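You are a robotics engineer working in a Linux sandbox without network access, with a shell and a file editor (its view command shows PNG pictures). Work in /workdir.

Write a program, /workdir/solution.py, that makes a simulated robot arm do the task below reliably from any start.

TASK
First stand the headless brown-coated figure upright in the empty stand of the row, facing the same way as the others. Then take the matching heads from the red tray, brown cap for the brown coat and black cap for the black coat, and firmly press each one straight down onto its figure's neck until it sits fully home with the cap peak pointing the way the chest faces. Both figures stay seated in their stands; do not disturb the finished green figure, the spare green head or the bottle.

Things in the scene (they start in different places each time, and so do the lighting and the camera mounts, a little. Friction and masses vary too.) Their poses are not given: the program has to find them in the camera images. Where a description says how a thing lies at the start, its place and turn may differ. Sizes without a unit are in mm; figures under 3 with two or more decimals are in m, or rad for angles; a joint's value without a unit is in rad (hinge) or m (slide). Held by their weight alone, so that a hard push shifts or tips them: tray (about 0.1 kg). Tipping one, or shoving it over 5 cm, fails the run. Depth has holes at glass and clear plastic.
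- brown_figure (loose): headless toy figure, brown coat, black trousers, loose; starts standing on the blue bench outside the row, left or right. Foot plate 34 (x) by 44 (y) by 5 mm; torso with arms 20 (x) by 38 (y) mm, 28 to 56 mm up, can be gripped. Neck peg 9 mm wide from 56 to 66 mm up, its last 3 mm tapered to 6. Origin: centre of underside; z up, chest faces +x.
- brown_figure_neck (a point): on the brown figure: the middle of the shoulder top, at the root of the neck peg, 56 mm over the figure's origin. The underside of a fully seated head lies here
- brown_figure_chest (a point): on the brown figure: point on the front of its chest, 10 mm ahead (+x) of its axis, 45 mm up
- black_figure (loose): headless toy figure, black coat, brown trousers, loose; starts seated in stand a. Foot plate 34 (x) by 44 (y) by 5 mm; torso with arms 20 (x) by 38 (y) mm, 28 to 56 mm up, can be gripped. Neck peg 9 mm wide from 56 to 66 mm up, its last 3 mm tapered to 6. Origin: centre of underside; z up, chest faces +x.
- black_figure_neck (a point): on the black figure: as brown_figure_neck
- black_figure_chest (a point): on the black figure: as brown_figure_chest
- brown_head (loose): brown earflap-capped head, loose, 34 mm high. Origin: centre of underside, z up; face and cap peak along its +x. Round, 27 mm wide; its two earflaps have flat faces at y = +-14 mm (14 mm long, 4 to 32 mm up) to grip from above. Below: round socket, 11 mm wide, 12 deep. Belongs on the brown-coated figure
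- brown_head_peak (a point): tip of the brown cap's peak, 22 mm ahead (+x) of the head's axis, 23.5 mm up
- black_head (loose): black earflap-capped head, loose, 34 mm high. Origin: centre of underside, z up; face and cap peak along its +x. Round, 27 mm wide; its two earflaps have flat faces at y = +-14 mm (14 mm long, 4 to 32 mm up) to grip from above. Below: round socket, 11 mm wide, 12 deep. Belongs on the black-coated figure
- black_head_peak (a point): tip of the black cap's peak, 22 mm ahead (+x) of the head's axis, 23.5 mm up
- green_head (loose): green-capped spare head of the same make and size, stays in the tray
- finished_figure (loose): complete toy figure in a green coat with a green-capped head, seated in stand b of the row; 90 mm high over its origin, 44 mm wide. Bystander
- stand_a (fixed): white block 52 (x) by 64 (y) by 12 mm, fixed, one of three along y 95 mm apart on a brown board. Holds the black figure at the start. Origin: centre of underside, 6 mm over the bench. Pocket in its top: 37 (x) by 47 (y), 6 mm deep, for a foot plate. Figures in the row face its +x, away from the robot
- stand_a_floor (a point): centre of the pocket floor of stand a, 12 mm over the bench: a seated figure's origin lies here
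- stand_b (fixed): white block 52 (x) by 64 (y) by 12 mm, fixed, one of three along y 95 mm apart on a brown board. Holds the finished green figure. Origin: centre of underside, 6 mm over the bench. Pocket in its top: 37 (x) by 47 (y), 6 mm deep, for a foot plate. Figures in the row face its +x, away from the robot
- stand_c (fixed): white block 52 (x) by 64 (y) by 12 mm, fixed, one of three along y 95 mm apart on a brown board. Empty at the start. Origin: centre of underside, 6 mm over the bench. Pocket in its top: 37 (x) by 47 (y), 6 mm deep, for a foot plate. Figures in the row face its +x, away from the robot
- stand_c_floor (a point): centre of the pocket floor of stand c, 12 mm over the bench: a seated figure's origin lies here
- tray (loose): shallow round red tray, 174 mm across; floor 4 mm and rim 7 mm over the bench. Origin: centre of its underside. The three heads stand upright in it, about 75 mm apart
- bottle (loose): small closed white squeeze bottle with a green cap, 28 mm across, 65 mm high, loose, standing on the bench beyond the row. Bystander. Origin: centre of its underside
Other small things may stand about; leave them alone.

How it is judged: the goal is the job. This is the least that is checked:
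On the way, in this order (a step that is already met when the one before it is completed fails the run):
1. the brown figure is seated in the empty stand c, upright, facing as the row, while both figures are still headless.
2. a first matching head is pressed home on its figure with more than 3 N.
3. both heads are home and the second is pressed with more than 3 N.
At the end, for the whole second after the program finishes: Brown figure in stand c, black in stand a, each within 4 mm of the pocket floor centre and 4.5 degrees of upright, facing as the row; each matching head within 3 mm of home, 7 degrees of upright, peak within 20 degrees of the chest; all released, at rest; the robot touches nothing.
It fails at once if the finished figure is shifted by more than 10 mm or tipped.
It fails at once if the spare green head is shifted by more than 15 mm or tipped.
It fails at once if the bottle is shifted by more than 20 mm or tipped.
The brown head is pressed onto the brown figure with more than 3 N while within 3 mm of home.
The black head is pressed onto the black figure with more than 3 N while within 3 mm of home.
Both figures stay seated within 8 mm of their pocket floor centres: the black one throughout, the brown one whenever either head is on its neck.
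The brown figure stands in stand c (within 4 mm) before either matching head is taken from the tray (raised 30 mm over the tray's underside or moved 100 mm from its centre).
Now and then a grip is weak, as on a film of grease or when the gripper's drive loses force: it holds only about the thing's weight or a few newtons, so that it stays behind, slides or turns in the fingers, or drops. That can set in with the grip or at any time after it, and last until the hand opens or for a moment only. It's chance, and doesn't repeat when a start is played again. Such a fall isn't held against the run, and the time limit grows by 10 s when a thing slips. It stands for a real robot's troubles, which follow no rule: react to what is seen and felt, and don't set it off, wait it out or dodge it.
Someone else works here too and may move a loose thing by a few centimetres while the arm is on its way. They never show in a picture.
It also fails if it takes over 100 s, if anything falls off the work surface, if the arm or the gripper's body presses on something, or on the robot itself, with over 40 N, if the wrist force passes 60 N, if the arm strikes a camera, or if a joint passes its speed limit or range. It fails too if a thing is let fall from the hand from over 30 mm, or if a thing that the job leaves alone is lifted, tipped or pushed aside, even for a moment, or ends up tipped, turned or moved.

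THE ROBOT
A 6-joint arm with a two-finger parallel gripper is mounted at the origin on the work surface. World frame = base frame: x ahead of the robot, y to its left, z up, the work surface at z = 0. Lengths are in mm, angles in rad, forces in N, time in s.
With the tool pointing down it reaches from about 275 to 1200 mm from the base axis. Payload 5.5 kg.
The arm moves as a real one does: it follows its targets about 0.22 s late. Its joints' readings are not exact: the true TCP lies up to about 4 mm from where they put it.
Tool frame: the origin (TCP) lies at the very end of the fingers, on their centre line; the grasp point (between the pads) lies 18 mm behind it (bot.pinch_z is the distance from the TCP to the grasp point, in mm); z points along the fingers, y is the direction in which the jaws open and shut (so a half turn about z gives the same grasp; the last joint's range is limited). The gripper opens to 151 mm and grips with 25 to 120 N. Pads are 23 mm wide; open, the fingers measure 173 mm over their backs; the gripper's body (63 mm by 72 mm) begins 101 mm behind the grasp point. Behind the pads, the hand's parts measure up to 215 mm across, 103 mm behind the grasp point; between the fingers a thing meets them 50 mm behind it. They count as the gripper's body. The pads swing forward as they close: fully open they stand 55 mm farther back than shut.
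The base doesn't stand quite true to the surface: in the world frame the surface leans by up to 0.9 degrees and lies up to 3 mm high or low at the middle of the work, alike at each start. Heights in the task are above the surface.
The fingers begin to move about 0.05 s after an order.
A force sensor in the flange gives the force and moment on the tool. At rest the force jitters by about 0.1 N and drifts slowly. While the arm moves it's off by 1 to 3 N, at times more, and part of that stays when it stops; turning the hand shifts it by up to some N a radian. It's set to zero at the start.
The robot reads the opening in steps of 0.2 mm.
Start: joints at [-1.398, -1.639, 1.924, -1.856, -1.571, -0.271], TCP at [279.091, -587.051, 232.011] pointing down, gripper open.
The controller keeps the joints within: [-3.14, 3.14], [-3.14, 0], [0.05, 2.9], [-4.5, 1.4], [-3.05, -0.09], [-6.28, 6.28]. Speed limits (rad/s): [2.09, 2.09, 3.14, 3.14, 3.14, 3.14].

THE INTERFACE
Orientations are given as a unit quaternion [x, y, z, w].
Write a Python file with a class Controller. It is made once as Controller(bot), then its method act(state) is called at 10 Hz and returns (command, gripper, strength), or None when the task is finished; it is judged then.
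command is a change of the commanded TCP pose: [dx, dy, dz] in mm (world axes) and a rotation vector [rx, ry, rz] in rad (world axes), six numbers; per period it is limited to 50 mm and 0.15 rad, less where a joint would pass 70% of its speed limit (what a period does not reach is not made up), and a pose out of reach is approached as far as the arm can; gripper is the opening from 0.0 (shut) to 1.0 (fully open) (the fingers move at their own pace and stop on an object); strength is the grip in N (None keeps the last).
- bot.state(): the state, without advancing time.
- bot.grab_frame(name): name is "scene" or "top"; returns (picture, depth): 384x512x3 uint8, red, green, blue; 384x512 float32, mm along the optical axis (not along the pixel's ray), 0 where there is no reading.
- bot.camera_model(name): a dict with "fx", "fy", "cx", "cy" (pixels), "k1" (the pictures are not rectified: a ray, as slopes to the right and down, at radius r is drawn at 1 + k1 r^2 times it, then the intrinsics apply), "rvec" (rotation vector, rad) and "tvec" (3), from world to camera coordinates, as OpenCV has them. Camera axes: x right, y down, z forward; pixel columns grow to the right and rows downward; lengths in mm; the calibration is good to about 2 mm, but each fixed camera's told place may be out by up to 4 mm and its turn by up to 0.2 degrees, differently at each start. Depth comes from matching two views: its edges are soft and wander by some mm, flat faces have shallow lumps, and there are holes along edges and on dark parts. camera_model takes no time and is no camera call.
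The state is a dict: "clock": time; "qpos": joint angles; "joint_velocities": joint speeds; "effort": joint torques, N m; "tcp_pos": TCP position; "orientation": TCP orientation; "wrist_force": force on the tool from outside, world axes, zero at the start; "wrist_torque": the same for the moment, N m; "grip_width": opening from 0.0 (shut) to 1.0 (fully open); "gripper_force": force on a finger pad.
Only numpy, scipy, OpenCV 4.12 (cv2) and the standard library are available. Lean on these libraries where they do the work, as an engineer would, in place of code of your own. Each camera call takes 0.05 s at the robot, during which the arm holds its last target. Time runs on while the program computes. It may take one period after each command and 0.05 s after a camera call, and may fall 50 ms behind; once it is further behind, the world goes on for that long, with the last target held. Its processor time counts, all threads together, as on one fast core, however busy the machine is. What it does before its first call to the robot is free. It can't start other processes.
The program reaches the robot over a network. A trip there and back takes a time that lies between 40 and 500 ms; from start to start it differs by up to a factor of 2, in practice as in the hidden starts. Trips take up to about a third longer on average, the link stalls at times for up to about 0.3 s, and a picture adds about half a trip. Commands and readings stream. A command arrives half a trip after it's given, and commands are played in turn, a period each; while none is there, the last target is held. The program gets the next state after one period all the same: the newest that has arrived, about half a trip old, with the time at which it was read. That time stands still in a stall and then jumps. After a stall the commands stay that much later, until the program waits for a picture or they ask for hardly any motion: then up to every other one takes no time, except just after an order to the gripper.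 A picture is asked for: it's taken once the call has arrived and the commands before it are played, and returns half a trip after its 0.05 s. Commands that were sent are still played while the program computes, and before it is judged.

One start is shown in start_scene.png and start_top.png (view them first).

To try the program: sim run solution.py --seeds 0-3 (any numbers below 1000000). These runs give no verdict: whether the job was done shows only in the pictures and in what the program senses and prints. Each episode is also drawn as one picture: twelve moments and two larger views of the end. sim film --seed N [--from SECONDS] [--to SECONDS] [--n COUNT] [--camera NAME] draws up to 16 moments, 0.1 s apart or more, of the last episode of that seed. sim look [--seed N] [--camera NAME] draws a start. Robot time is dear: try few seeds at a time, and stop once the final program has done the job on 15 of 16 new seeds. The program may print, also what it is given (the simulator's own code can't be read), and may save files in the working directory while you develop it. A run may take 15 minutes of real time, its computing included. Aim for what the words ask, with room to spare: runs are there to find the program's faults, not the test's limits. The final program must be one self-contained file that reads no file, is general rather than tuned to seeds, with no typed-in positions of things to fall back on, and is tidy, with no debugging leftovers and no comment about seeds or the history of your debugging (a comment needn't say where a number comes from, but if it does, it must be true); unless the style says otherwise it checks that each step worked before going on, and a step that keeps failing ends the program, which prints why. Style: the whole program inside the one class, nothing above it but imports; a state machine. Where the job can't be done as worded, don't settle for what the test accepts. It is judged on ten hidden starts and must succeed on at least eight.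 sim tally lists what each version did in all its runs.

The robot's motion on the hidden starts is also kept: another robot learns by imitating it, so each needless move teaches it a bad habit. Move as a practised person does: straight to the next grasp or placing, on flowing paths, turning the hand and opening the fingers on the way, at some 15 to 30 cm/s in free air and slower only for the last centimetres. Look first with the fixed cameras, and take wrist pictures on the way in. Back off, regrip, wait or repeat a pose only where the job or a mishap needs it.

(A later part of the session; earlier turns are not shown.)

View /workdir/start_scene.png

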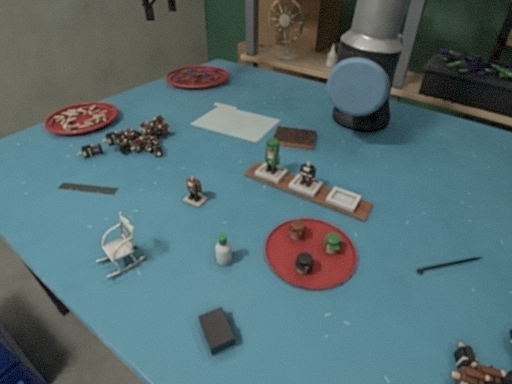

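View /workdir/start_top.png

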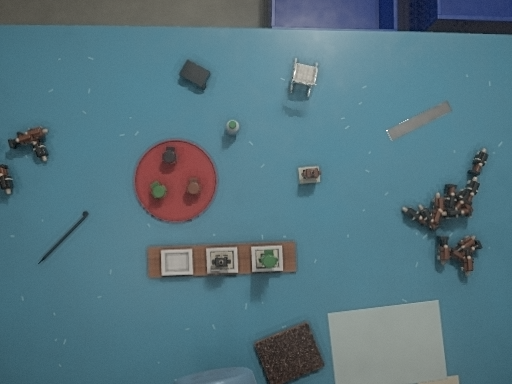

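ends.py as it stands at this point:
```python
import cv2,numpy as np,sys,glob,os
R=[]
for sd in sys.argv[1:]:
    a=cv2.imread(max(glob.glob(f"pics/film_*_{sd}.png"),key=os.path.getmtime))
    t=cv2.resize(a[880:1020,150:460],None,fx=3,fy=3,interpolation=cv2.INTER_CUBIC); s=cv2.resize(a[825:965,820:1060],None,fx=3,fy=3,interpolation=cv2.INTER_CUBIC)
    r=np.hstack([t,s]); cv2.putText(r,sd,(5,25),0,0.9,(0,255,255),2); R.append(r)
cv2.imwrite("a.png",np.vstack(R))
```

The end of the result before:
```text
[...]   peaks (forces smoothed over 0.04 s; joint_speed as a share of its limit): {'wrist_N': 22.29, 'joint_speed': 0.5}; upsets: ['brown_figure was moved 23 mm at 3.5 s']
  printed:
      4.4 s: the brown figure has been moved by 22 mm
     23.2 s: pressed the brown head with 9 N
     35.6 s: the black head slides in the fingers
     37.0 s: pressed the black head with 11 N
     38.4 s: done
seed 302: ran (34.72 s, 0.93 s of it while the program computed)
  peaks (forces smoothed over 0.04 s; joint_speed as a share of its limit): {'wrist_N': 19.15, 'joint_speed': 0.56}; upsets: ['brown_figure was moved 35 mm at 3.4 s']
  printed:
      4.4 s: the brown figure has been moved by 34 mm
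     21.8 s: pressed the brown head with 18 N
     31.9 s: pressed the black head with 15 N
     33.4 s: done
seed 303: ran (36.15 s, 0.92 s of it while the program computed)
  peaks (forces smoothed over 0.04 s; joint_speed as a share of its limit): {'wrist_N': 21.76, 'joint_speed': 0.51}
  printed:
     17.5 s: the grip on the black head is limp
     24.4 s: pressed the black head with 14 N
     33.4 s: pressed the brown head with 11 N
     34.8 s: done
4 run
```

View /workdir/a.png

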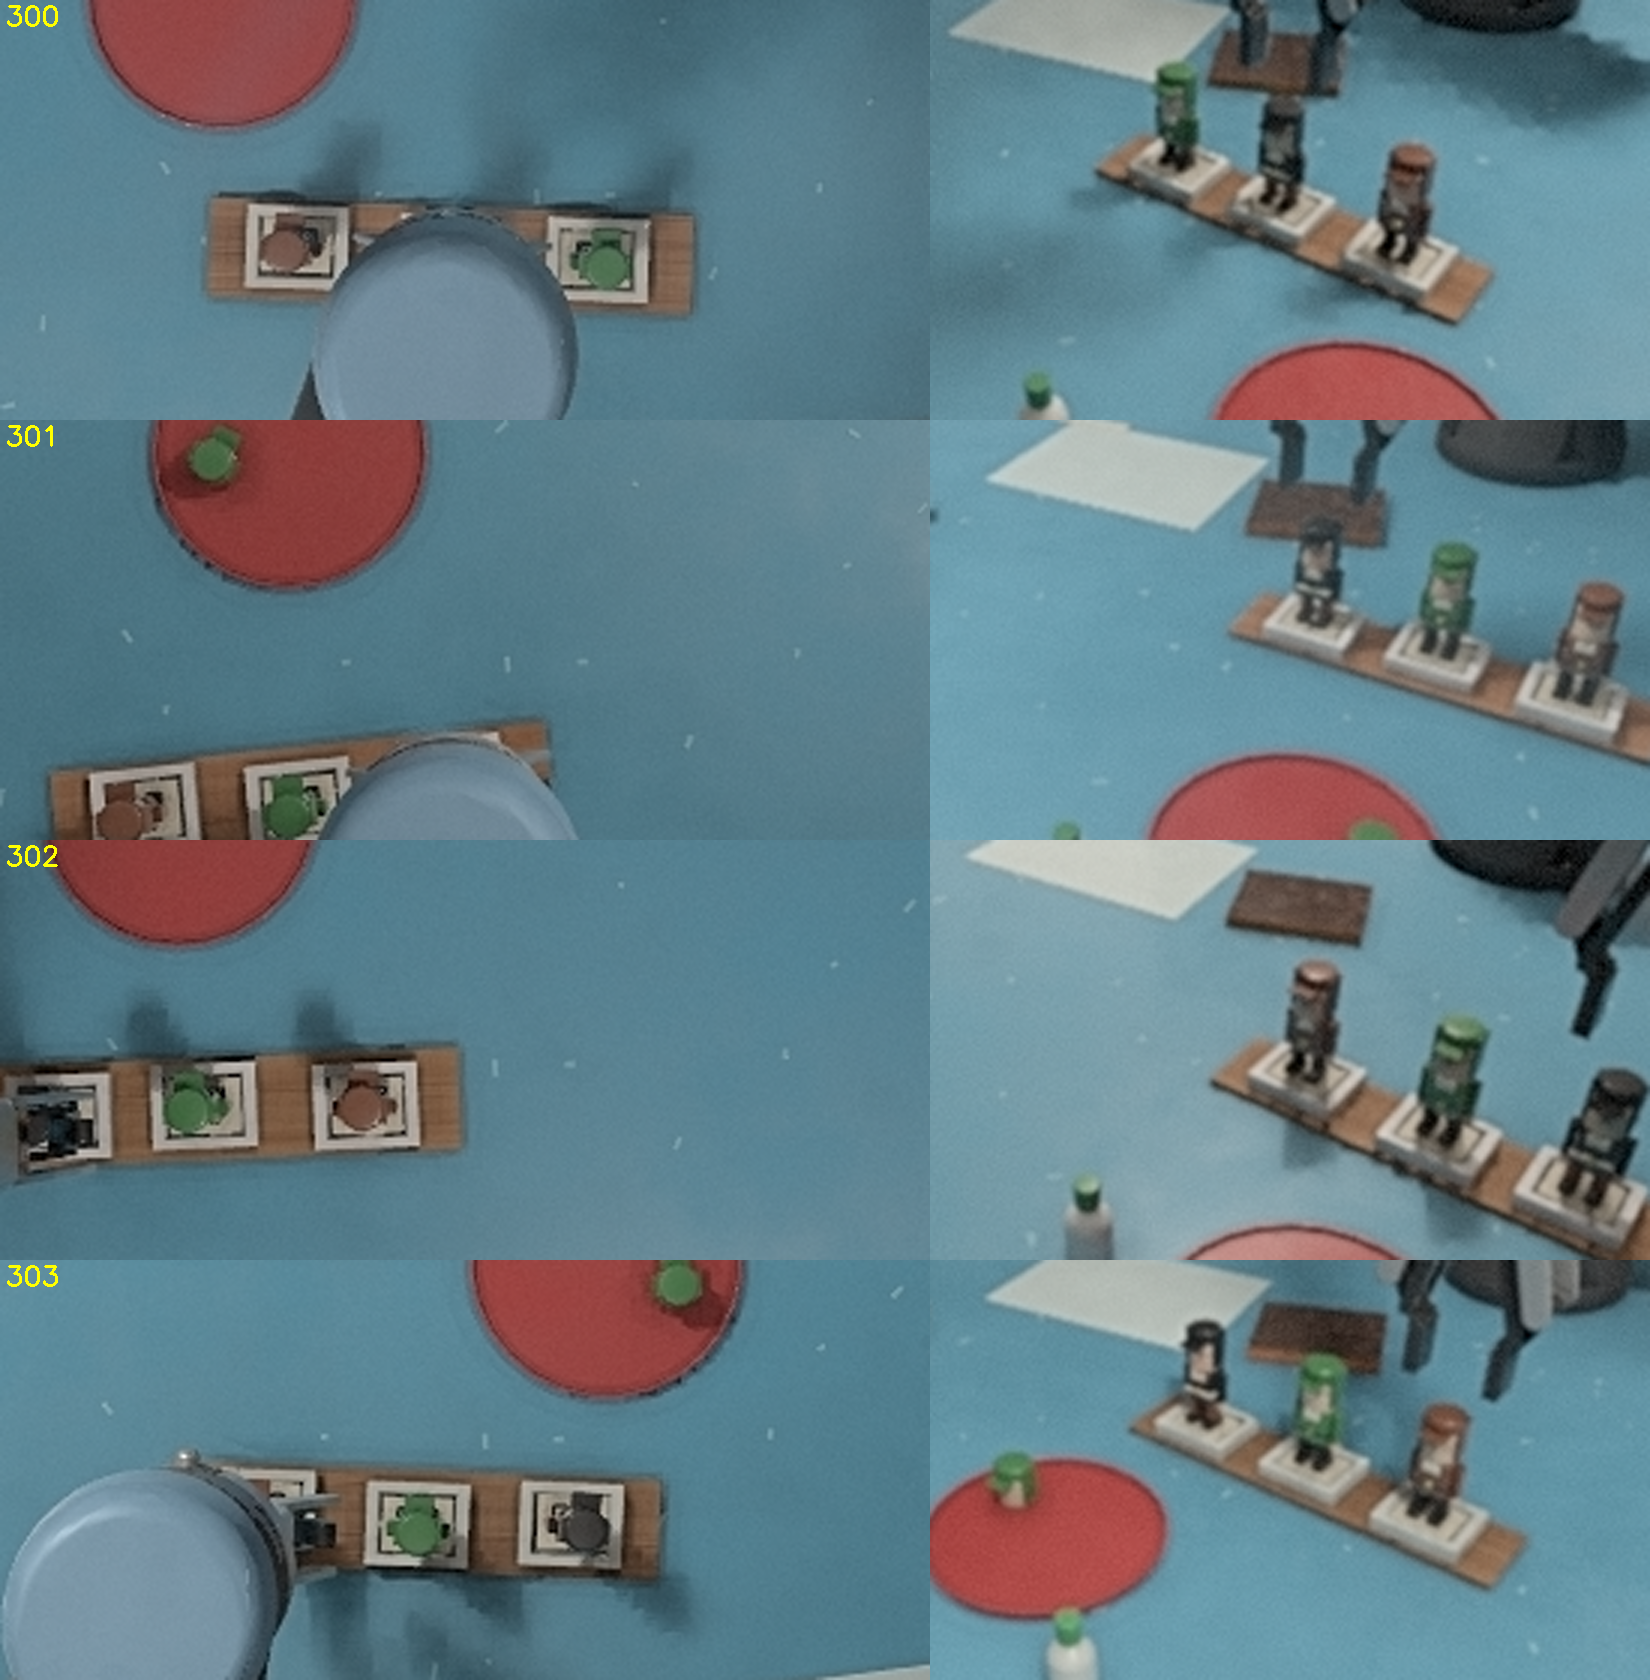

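```bash
cd /workdir && sim run solution.py --seeds 304-307 | grep -v drawn; python3 ends.py 304 305 306 307
```

View /workdir/a.png

```text
seed 304: ran (40.03 s, 1.03 s of it while the program computed)
  peaks (forces smoothed over 0.04 s; joint_speed as a share of its limit): {'wrist_N': 15.39, 'joint_speed': 0.46}
  printed:
      6.3 s: the grip on the brown figure is limp
     26.9 s: pressed the brown head with 10 N
     37.3 s: pressed the black head with 10 N
     38.6 s: done
seed 305: ran (38.76 s, 0.91 s of it while the program computed)
  peaks (forces smoothed over 0.04 s; joint_speed as a share of its limit): {'wrist_N': 22.15, 'joint_speed': 0.53}; upsets: ['brown_figure was moved 32 mm at 4.0 s']
  printed:
      5.2 s: the brown figure has been moved by 32 mm
     25.6 s: pressed the brown head with 10 N
     35.9 s: pressed the black head with 9 N
     37.4 s: done
seed 306: ran (36.68 s, 0.92 s of it while the program computed)
  peaks (forces smoothed over 0.04 s; joint_speed as a share of its limit): {'wrist_N': 22.1, 'joint_speed': 0.48}; upsets: ['brown_figure was moved 31 mm at 4.1 s']
  printed:
      5.4 s: the brown figure has been moved by 32 mm
     24.6 s: pressed the black head with 10 N
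     33.8 s: pressed the brown head with 14 N
     35.3 s: done
seed 307: ran (37.13 s, 0.97 s of it while the program computed)
  peaks (forces smoothed over 0.04 s; joint_speed as a share of its limit): {'wrist_N': 25.72, 'joint_speed': 0.58}
  printed:
      6.1 s: the grip on the brown figure is limp
     25.1 s: pressed the black head with 16 N
     34.4 s: pressed the brown head with 18 N
     35.8 s: done
4 run
```

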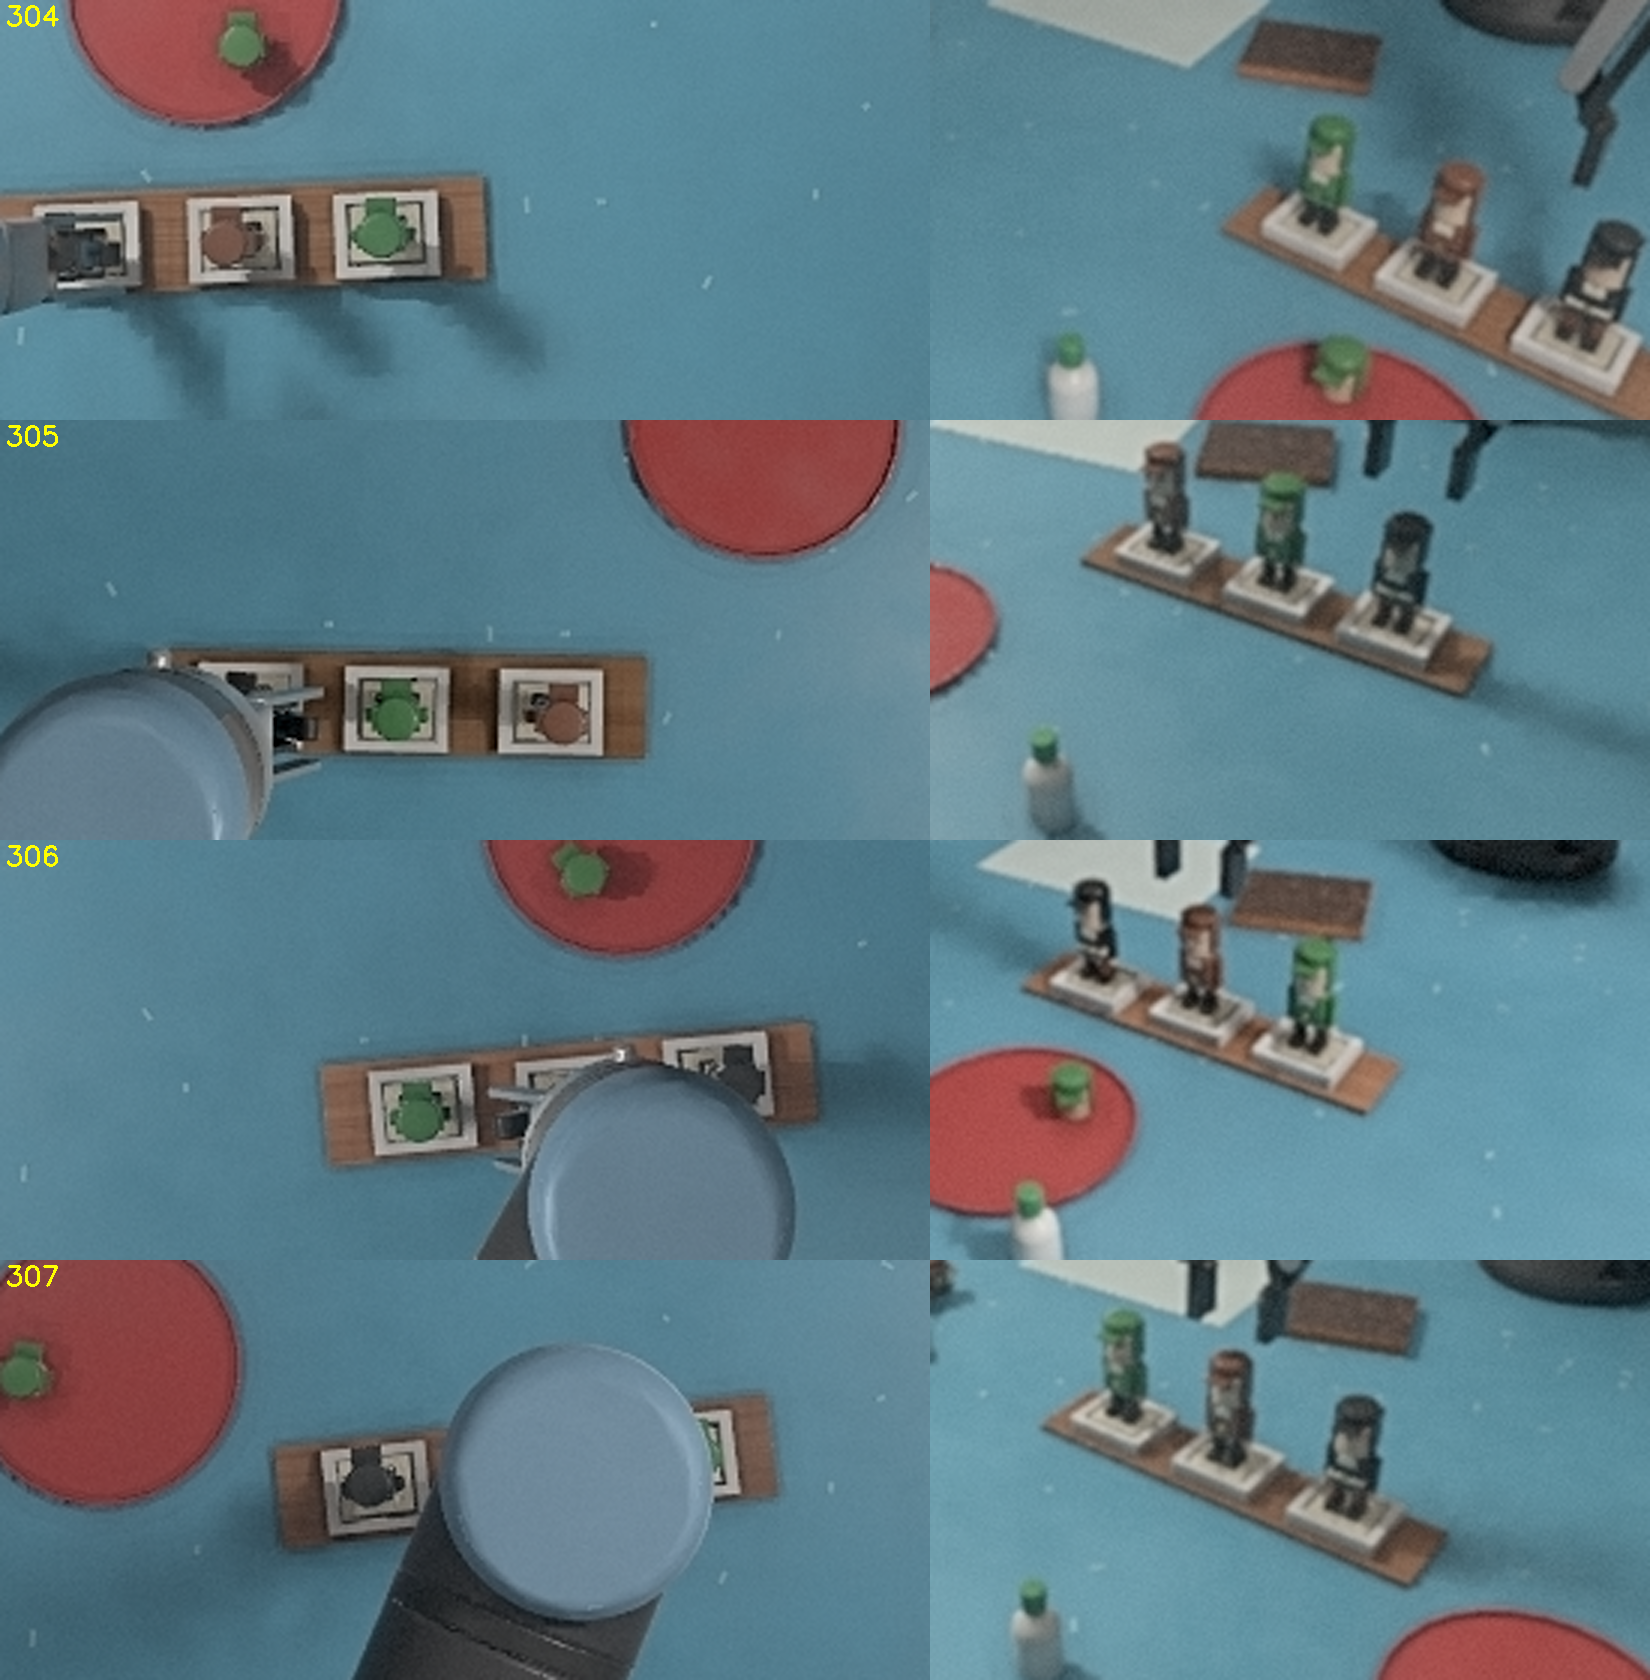

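```bash
cd /workdir && sim run solution.py --seeds 308-311 | grep -v drawn; python3 ends.py 308 309 310 311
```

View /workdir/a.png

```text
seed 308: ran (35.49 s, 1.02 s of it while the program computed)
  peaks (forces smoothed over 0.04 s; joint_speed as a share of its limit): {'wrist_N': 23.39, 'joint_speed': 0.37}; upsets: ['brown_figure was moved 21 mm at 3.3 s']
  printed:
      4.4 s: the brown figure has been moved by 21 mm
     23.1 s: pressed the black head with 12 N
     32.7 s: pressed the brown head with 17 N
     34.1 s: done
seed 309: ran (37.83 s, 1.05 s of it while the program computed)
  peaks (forces smoothed over 0.04 s; joint_speed as a share of its limit): {'wrist_N': 16.49, 'joint_speed': 0.3}
  printed:
     24.1 s: pressed the black head with 10 N
     34.9 s: pressed the brown head with 10 N
     36.4 s: done
seed 310: ran (36.83 s, 0.88 s of it while the program computed)
  peaks (forces smoothed over 0.04 s; joint_speed as a share of its limit): {'wrist_N': 17.74, 'joint_speed': 0.46}
  printed:
     23.6 s: pressed the brown head with 11 N
     34.0 s: pressed the black head with 13 N
     35.4 s: done
seed 311: ran (43.4 s, 0.91 s of it while the program computed)
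  peaks (forces smoothed over 0.04 s; joint_speed as a share of its limit): {'wrist_N': 18.69, 'joint_speed': 0.49}
  printed:
     10.7 s: the figure landed on the rim
     12.0 s: the figure landed on the rim
     13.2 s: the figure landed on the rim
     14.3 s: the figure landed on the rim
     15.6 s: the figure landed on the rim
     27.9 s: pressed the black head with 10 N
     36.2 s: the brown head landed on the peg's tip
     37.5 s: the brown head landed on the peg's tip
     40.6 s: pressed the brown head with 13 N
     42.0 s: done
4 run
```

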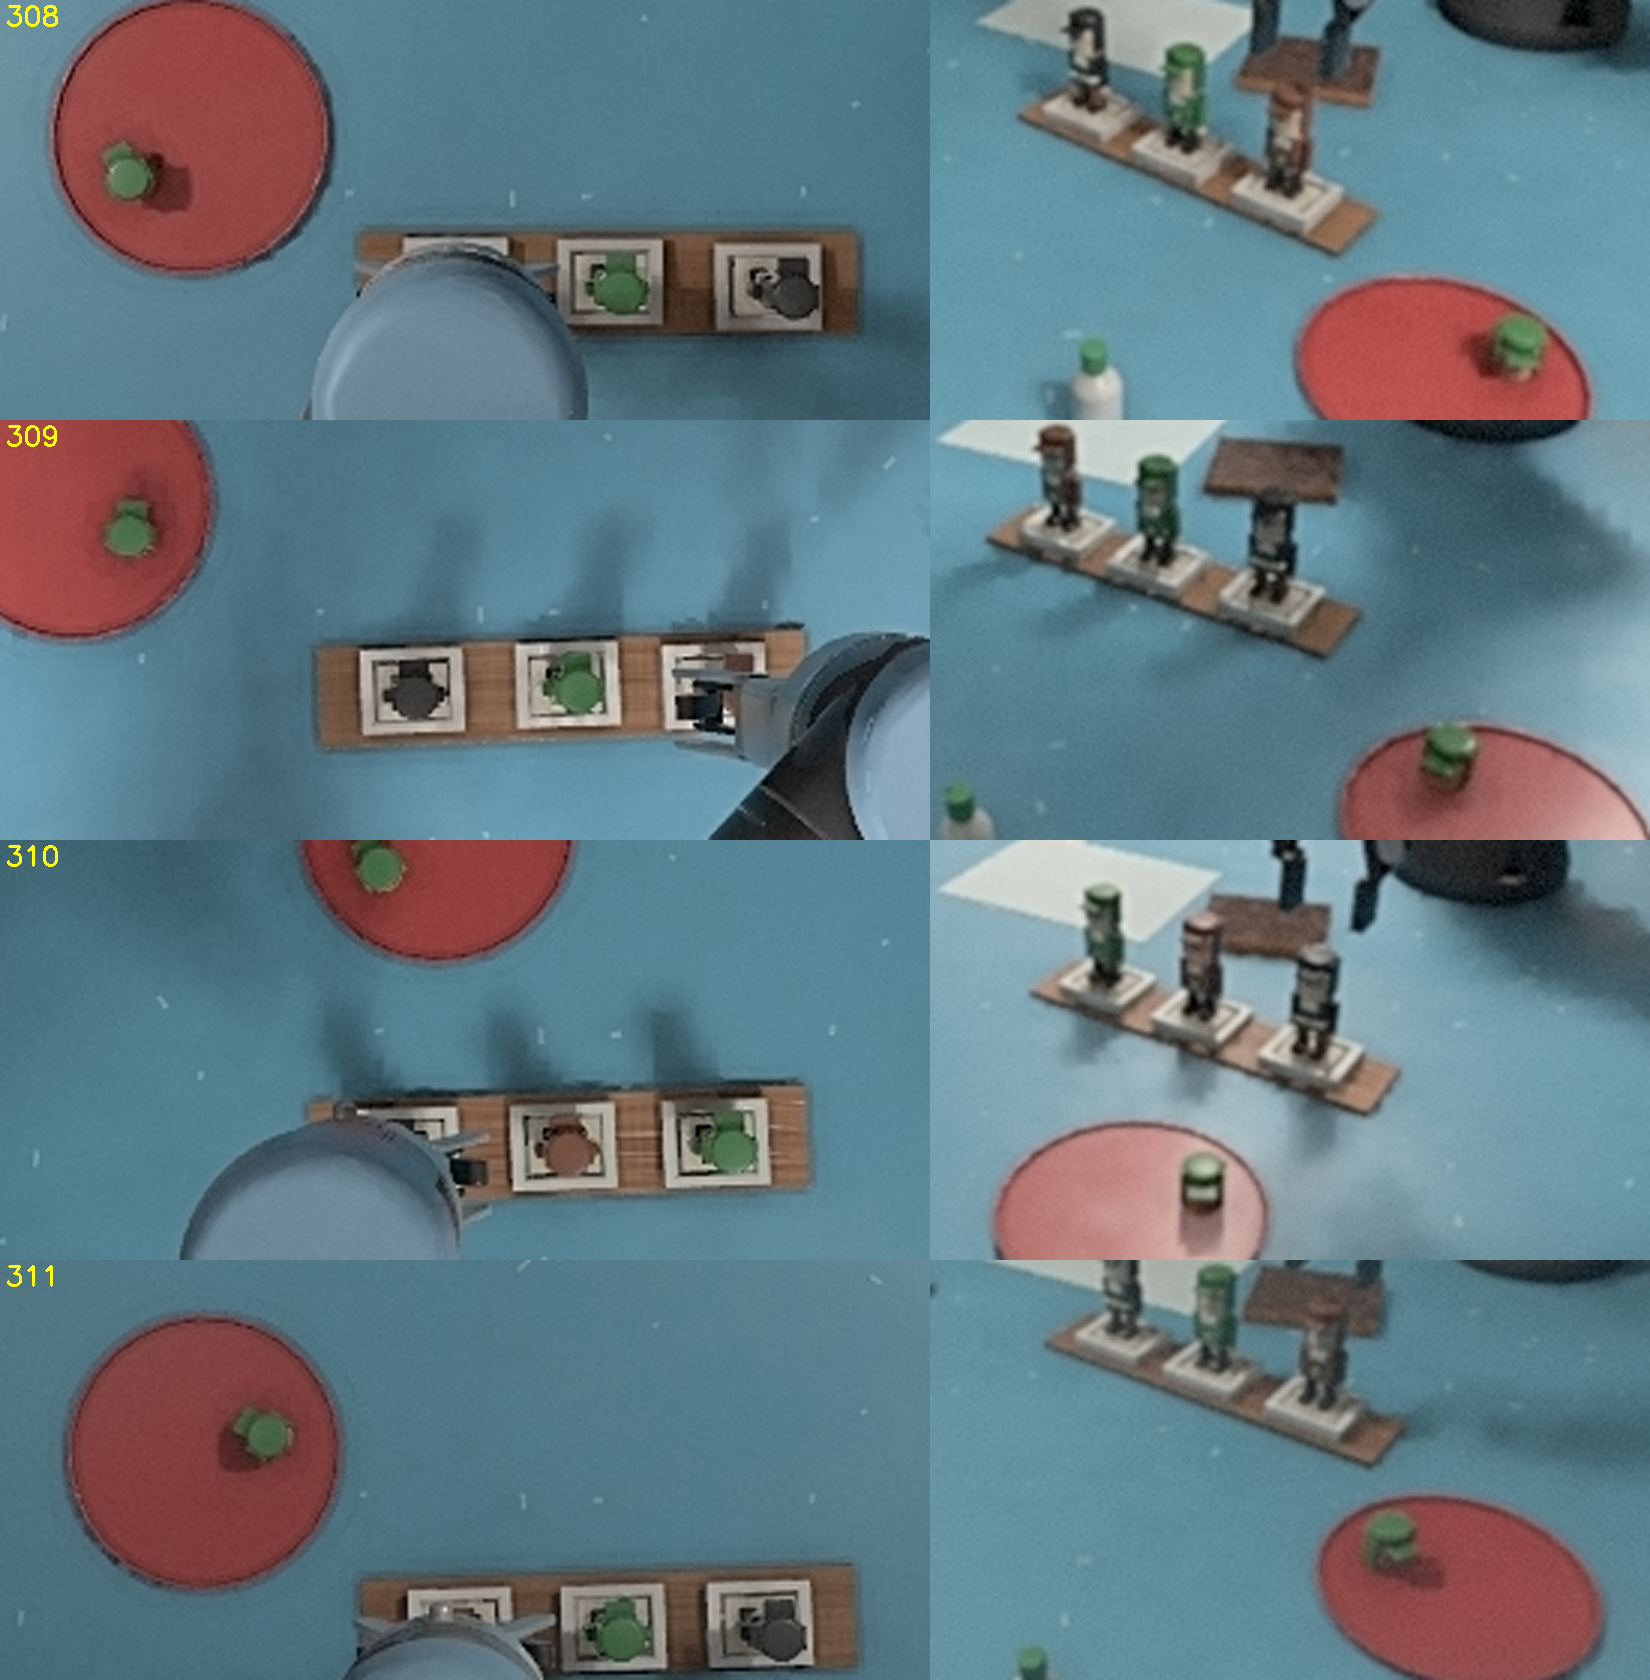

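```bash
cd /workdir && sim film --seed 311 --from 33 --to 33 --n 1 --camera top >/dev/null; sim film --seed 311 --from 18 --to 26 --n 4 --camera top > /dev/null; sim film --seed 311 --from 43 --to 43 --n 1 >/dev/null;  python3 - <<'E'
import cv2,numpy as np,glob,os
F=sorted(glob.glob("pics/part_*"),key=os.path.getmtime)[-3:]
I=[cv2.imread(f) for f in F]; print([i.shape for i in I])
z=lambda a,x,y:cv2.resize(a[y-40:y+40,x-70:x+70],None,fx=6,fy=6,interpolation=cv2.INTER_CUBIC)
cv2.imwrite("b.png",np.hstack([z(I[0],350,325),z(I[2],325,170)]))
E
sim run solution.py --seeds 312-315 | grep -v drawn; python3 ends.py 312 313 314 315
```

View /workdir/b.png

View /workdir/a.png

```text
[(450, 1200, 3), (900, 1200, 3), (450, 1200, 3)]
seed 312: ran (36.62 s, 1.05 s of it while the program computed)
  peaks (forces smoothed over 0.04 s; joint_speed as a share of its limit): {'wrist_N': 12.78, 'joint_speed': 0.45}; upsets: ['brown_figure was moved 31 mm at 4.4 s']
  printed:
      5.2 s: the brown figure has been moved by 31 mm
     23.9 s: pressed the black head with 10 N
     33.7 s: pressed the brown head with 10 N
     35.2 s: done
seed 313: ran (33.29 s, 0.97 s of it while the program computed)
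  peaks (forces smoothed over 0.04 s; joint_speed as a share of its limit): {'wrist_N': 17.87, 'joint_speed': 0.42}; upsets: ['brown_figure was moved 16 mm at 3.1 s']
  printed:
      4.3 s: the brown figure has been moved by 16 mm
     21.6 s: pressed the brown head with 10 N
     30.5 s: pressed the black head with 15 N
     31.9 s: done
seed 314: ran (34.66 s, 0.95 s of it while the program computed)
  peaks (forces smoothed over 0.04 s; joint_speed as a share of its limit): {'wrist_N': 19.72, 'joint_speed': 0.47}; upsets: ['brown_figure was moved 18 mm at 3.4 s']
  printed:
      4.2 s: the brown figure has been moved by 18 mm
     22.4 s: pressed the black head with 11 N
     31.8 s: pressed the brown head with 10 N
     33.3 s: done
seed 315: ran (35.6 s, 0.97 s of it while the program computed)
  peaks (forces smoothed over 0.04 s; joint_speed as a share of its limit): {'wrist_N': 17.49, 'joint_speed': 0.54}
  printed:
     22.6 s: pressed the black head with 12 N
     32.8 s: pressed the brown head with 12 N
     34.2 s: done
4 run
```

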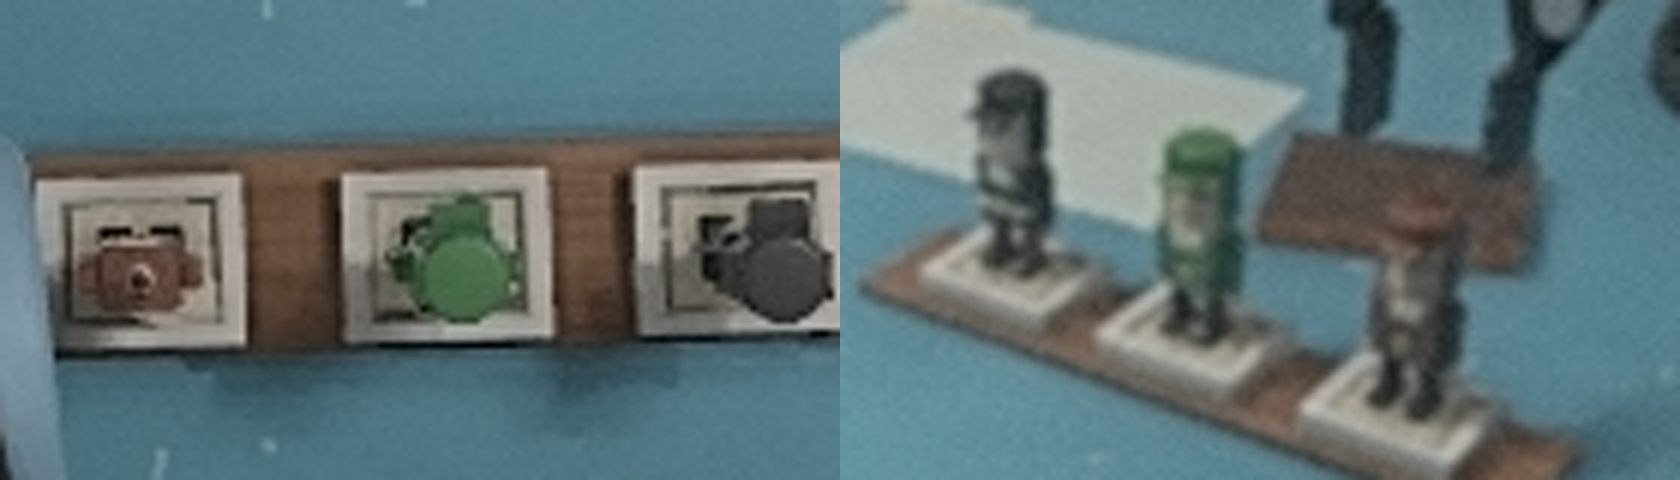

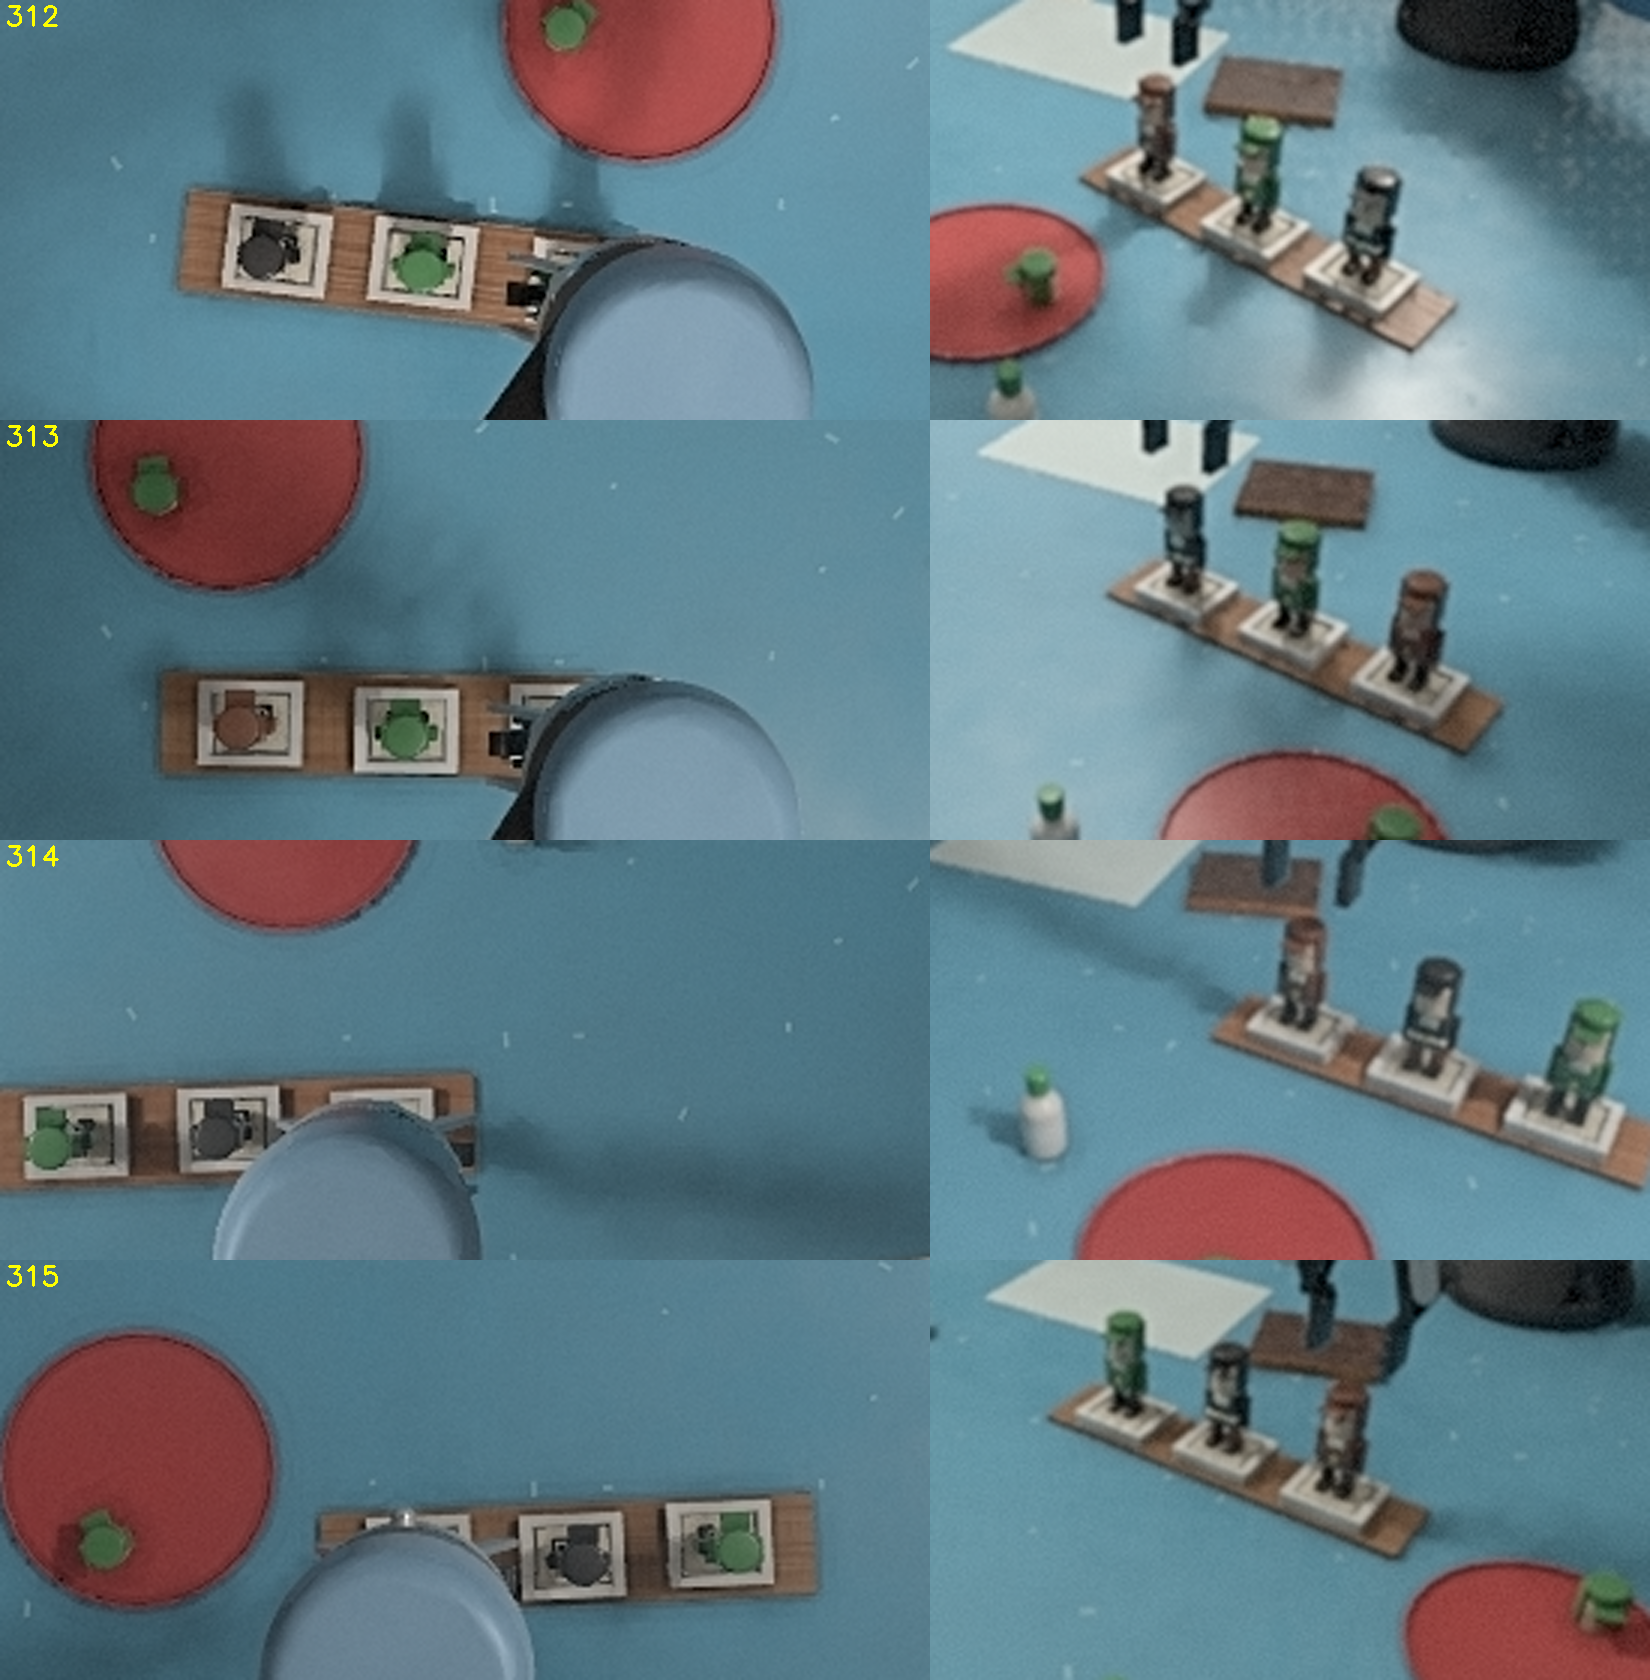

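```bash
cd /workdir && cmp solution.py final_b.py && echo same; grep -n -i "dbg\|seed\|open(\|pickle\|todo" solution.py; head -10 solution.py; grep -c "^[^ ]" solution.py; sim tally | tail -22
```

```text
same
from collections import Counter, deque
from types import SimpleNamespace

import cv2
import numpy as np
from scipy import linalg, ndimage
from scipy.spatial.transform import Rotation


class Controller:
7
versions 1-15: 69 runs
version 16, solution.py: 4 runs, on seeds 100-103; peak wrist force 45 N, highest fall 1 mm, largest shift of a thing to be left alone 0 mm
version 17, dev.py: 1 runs, on seeds 101; peak wrist force 31 N, highest fall 0 mm, largest shift of a thing to be left alone 0 mm
version 18, dev.py: 4 runs, on seeds 40-43; peak wrist force 12 N, highest fall 0 mm, largest shift of a thing to be left alone 0 mm
version 19, dev.py: 1 runs, on seeds 44; peak wrist force 11 N, highest fall 0 mm, largest shift of a thing to be left alone 0 mm
version 20, dev.py: 1 runs, on seeds 45; peak wrist force 22 N, highest fall 0 mm, largest shift of a thing to be left alone 0 mm
version 21, dev.py: 1 runs, on seeds 46; peak wrist force 17 N, highest fall 0 mm, largest shift of a thing to be left alone 0 mm
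version 22, dev.py: 1 runs, on seeds 47; peak wrist force 14 N, highest fall 0 mm, largest shift of a thing to be left alone 0 mm
version 23, solution.py: 12 runs, on seeds 200-211; peak wrist force 33 N, highest fall 2 mm, largest shift of a thing to be left alone 0 mm
version 24, dev.py: 1 runs, on seeds 204; peak wrist force 16 N, highest fall 0 mm, largest shift of a thing to be left alone 0 mm
version 25, dev.py: 2 runs, on seeds 208-209; peak wrist force 16 N, highest fall 0 mm, largest shift of a thing to be left alone 0 mm
version 26, dev.py: 2 runs, on seeds 208-209; peak wrist force 12 N, highest fall 0 mm, largest shift of a thing to be left alone 0 mm
version 27, solution.py as it stands: 16 runs, on seeds 300-315; peak wrist force 26 N, highest fall 0 mm, largest shift of a thing to be left alone 1 mm
```

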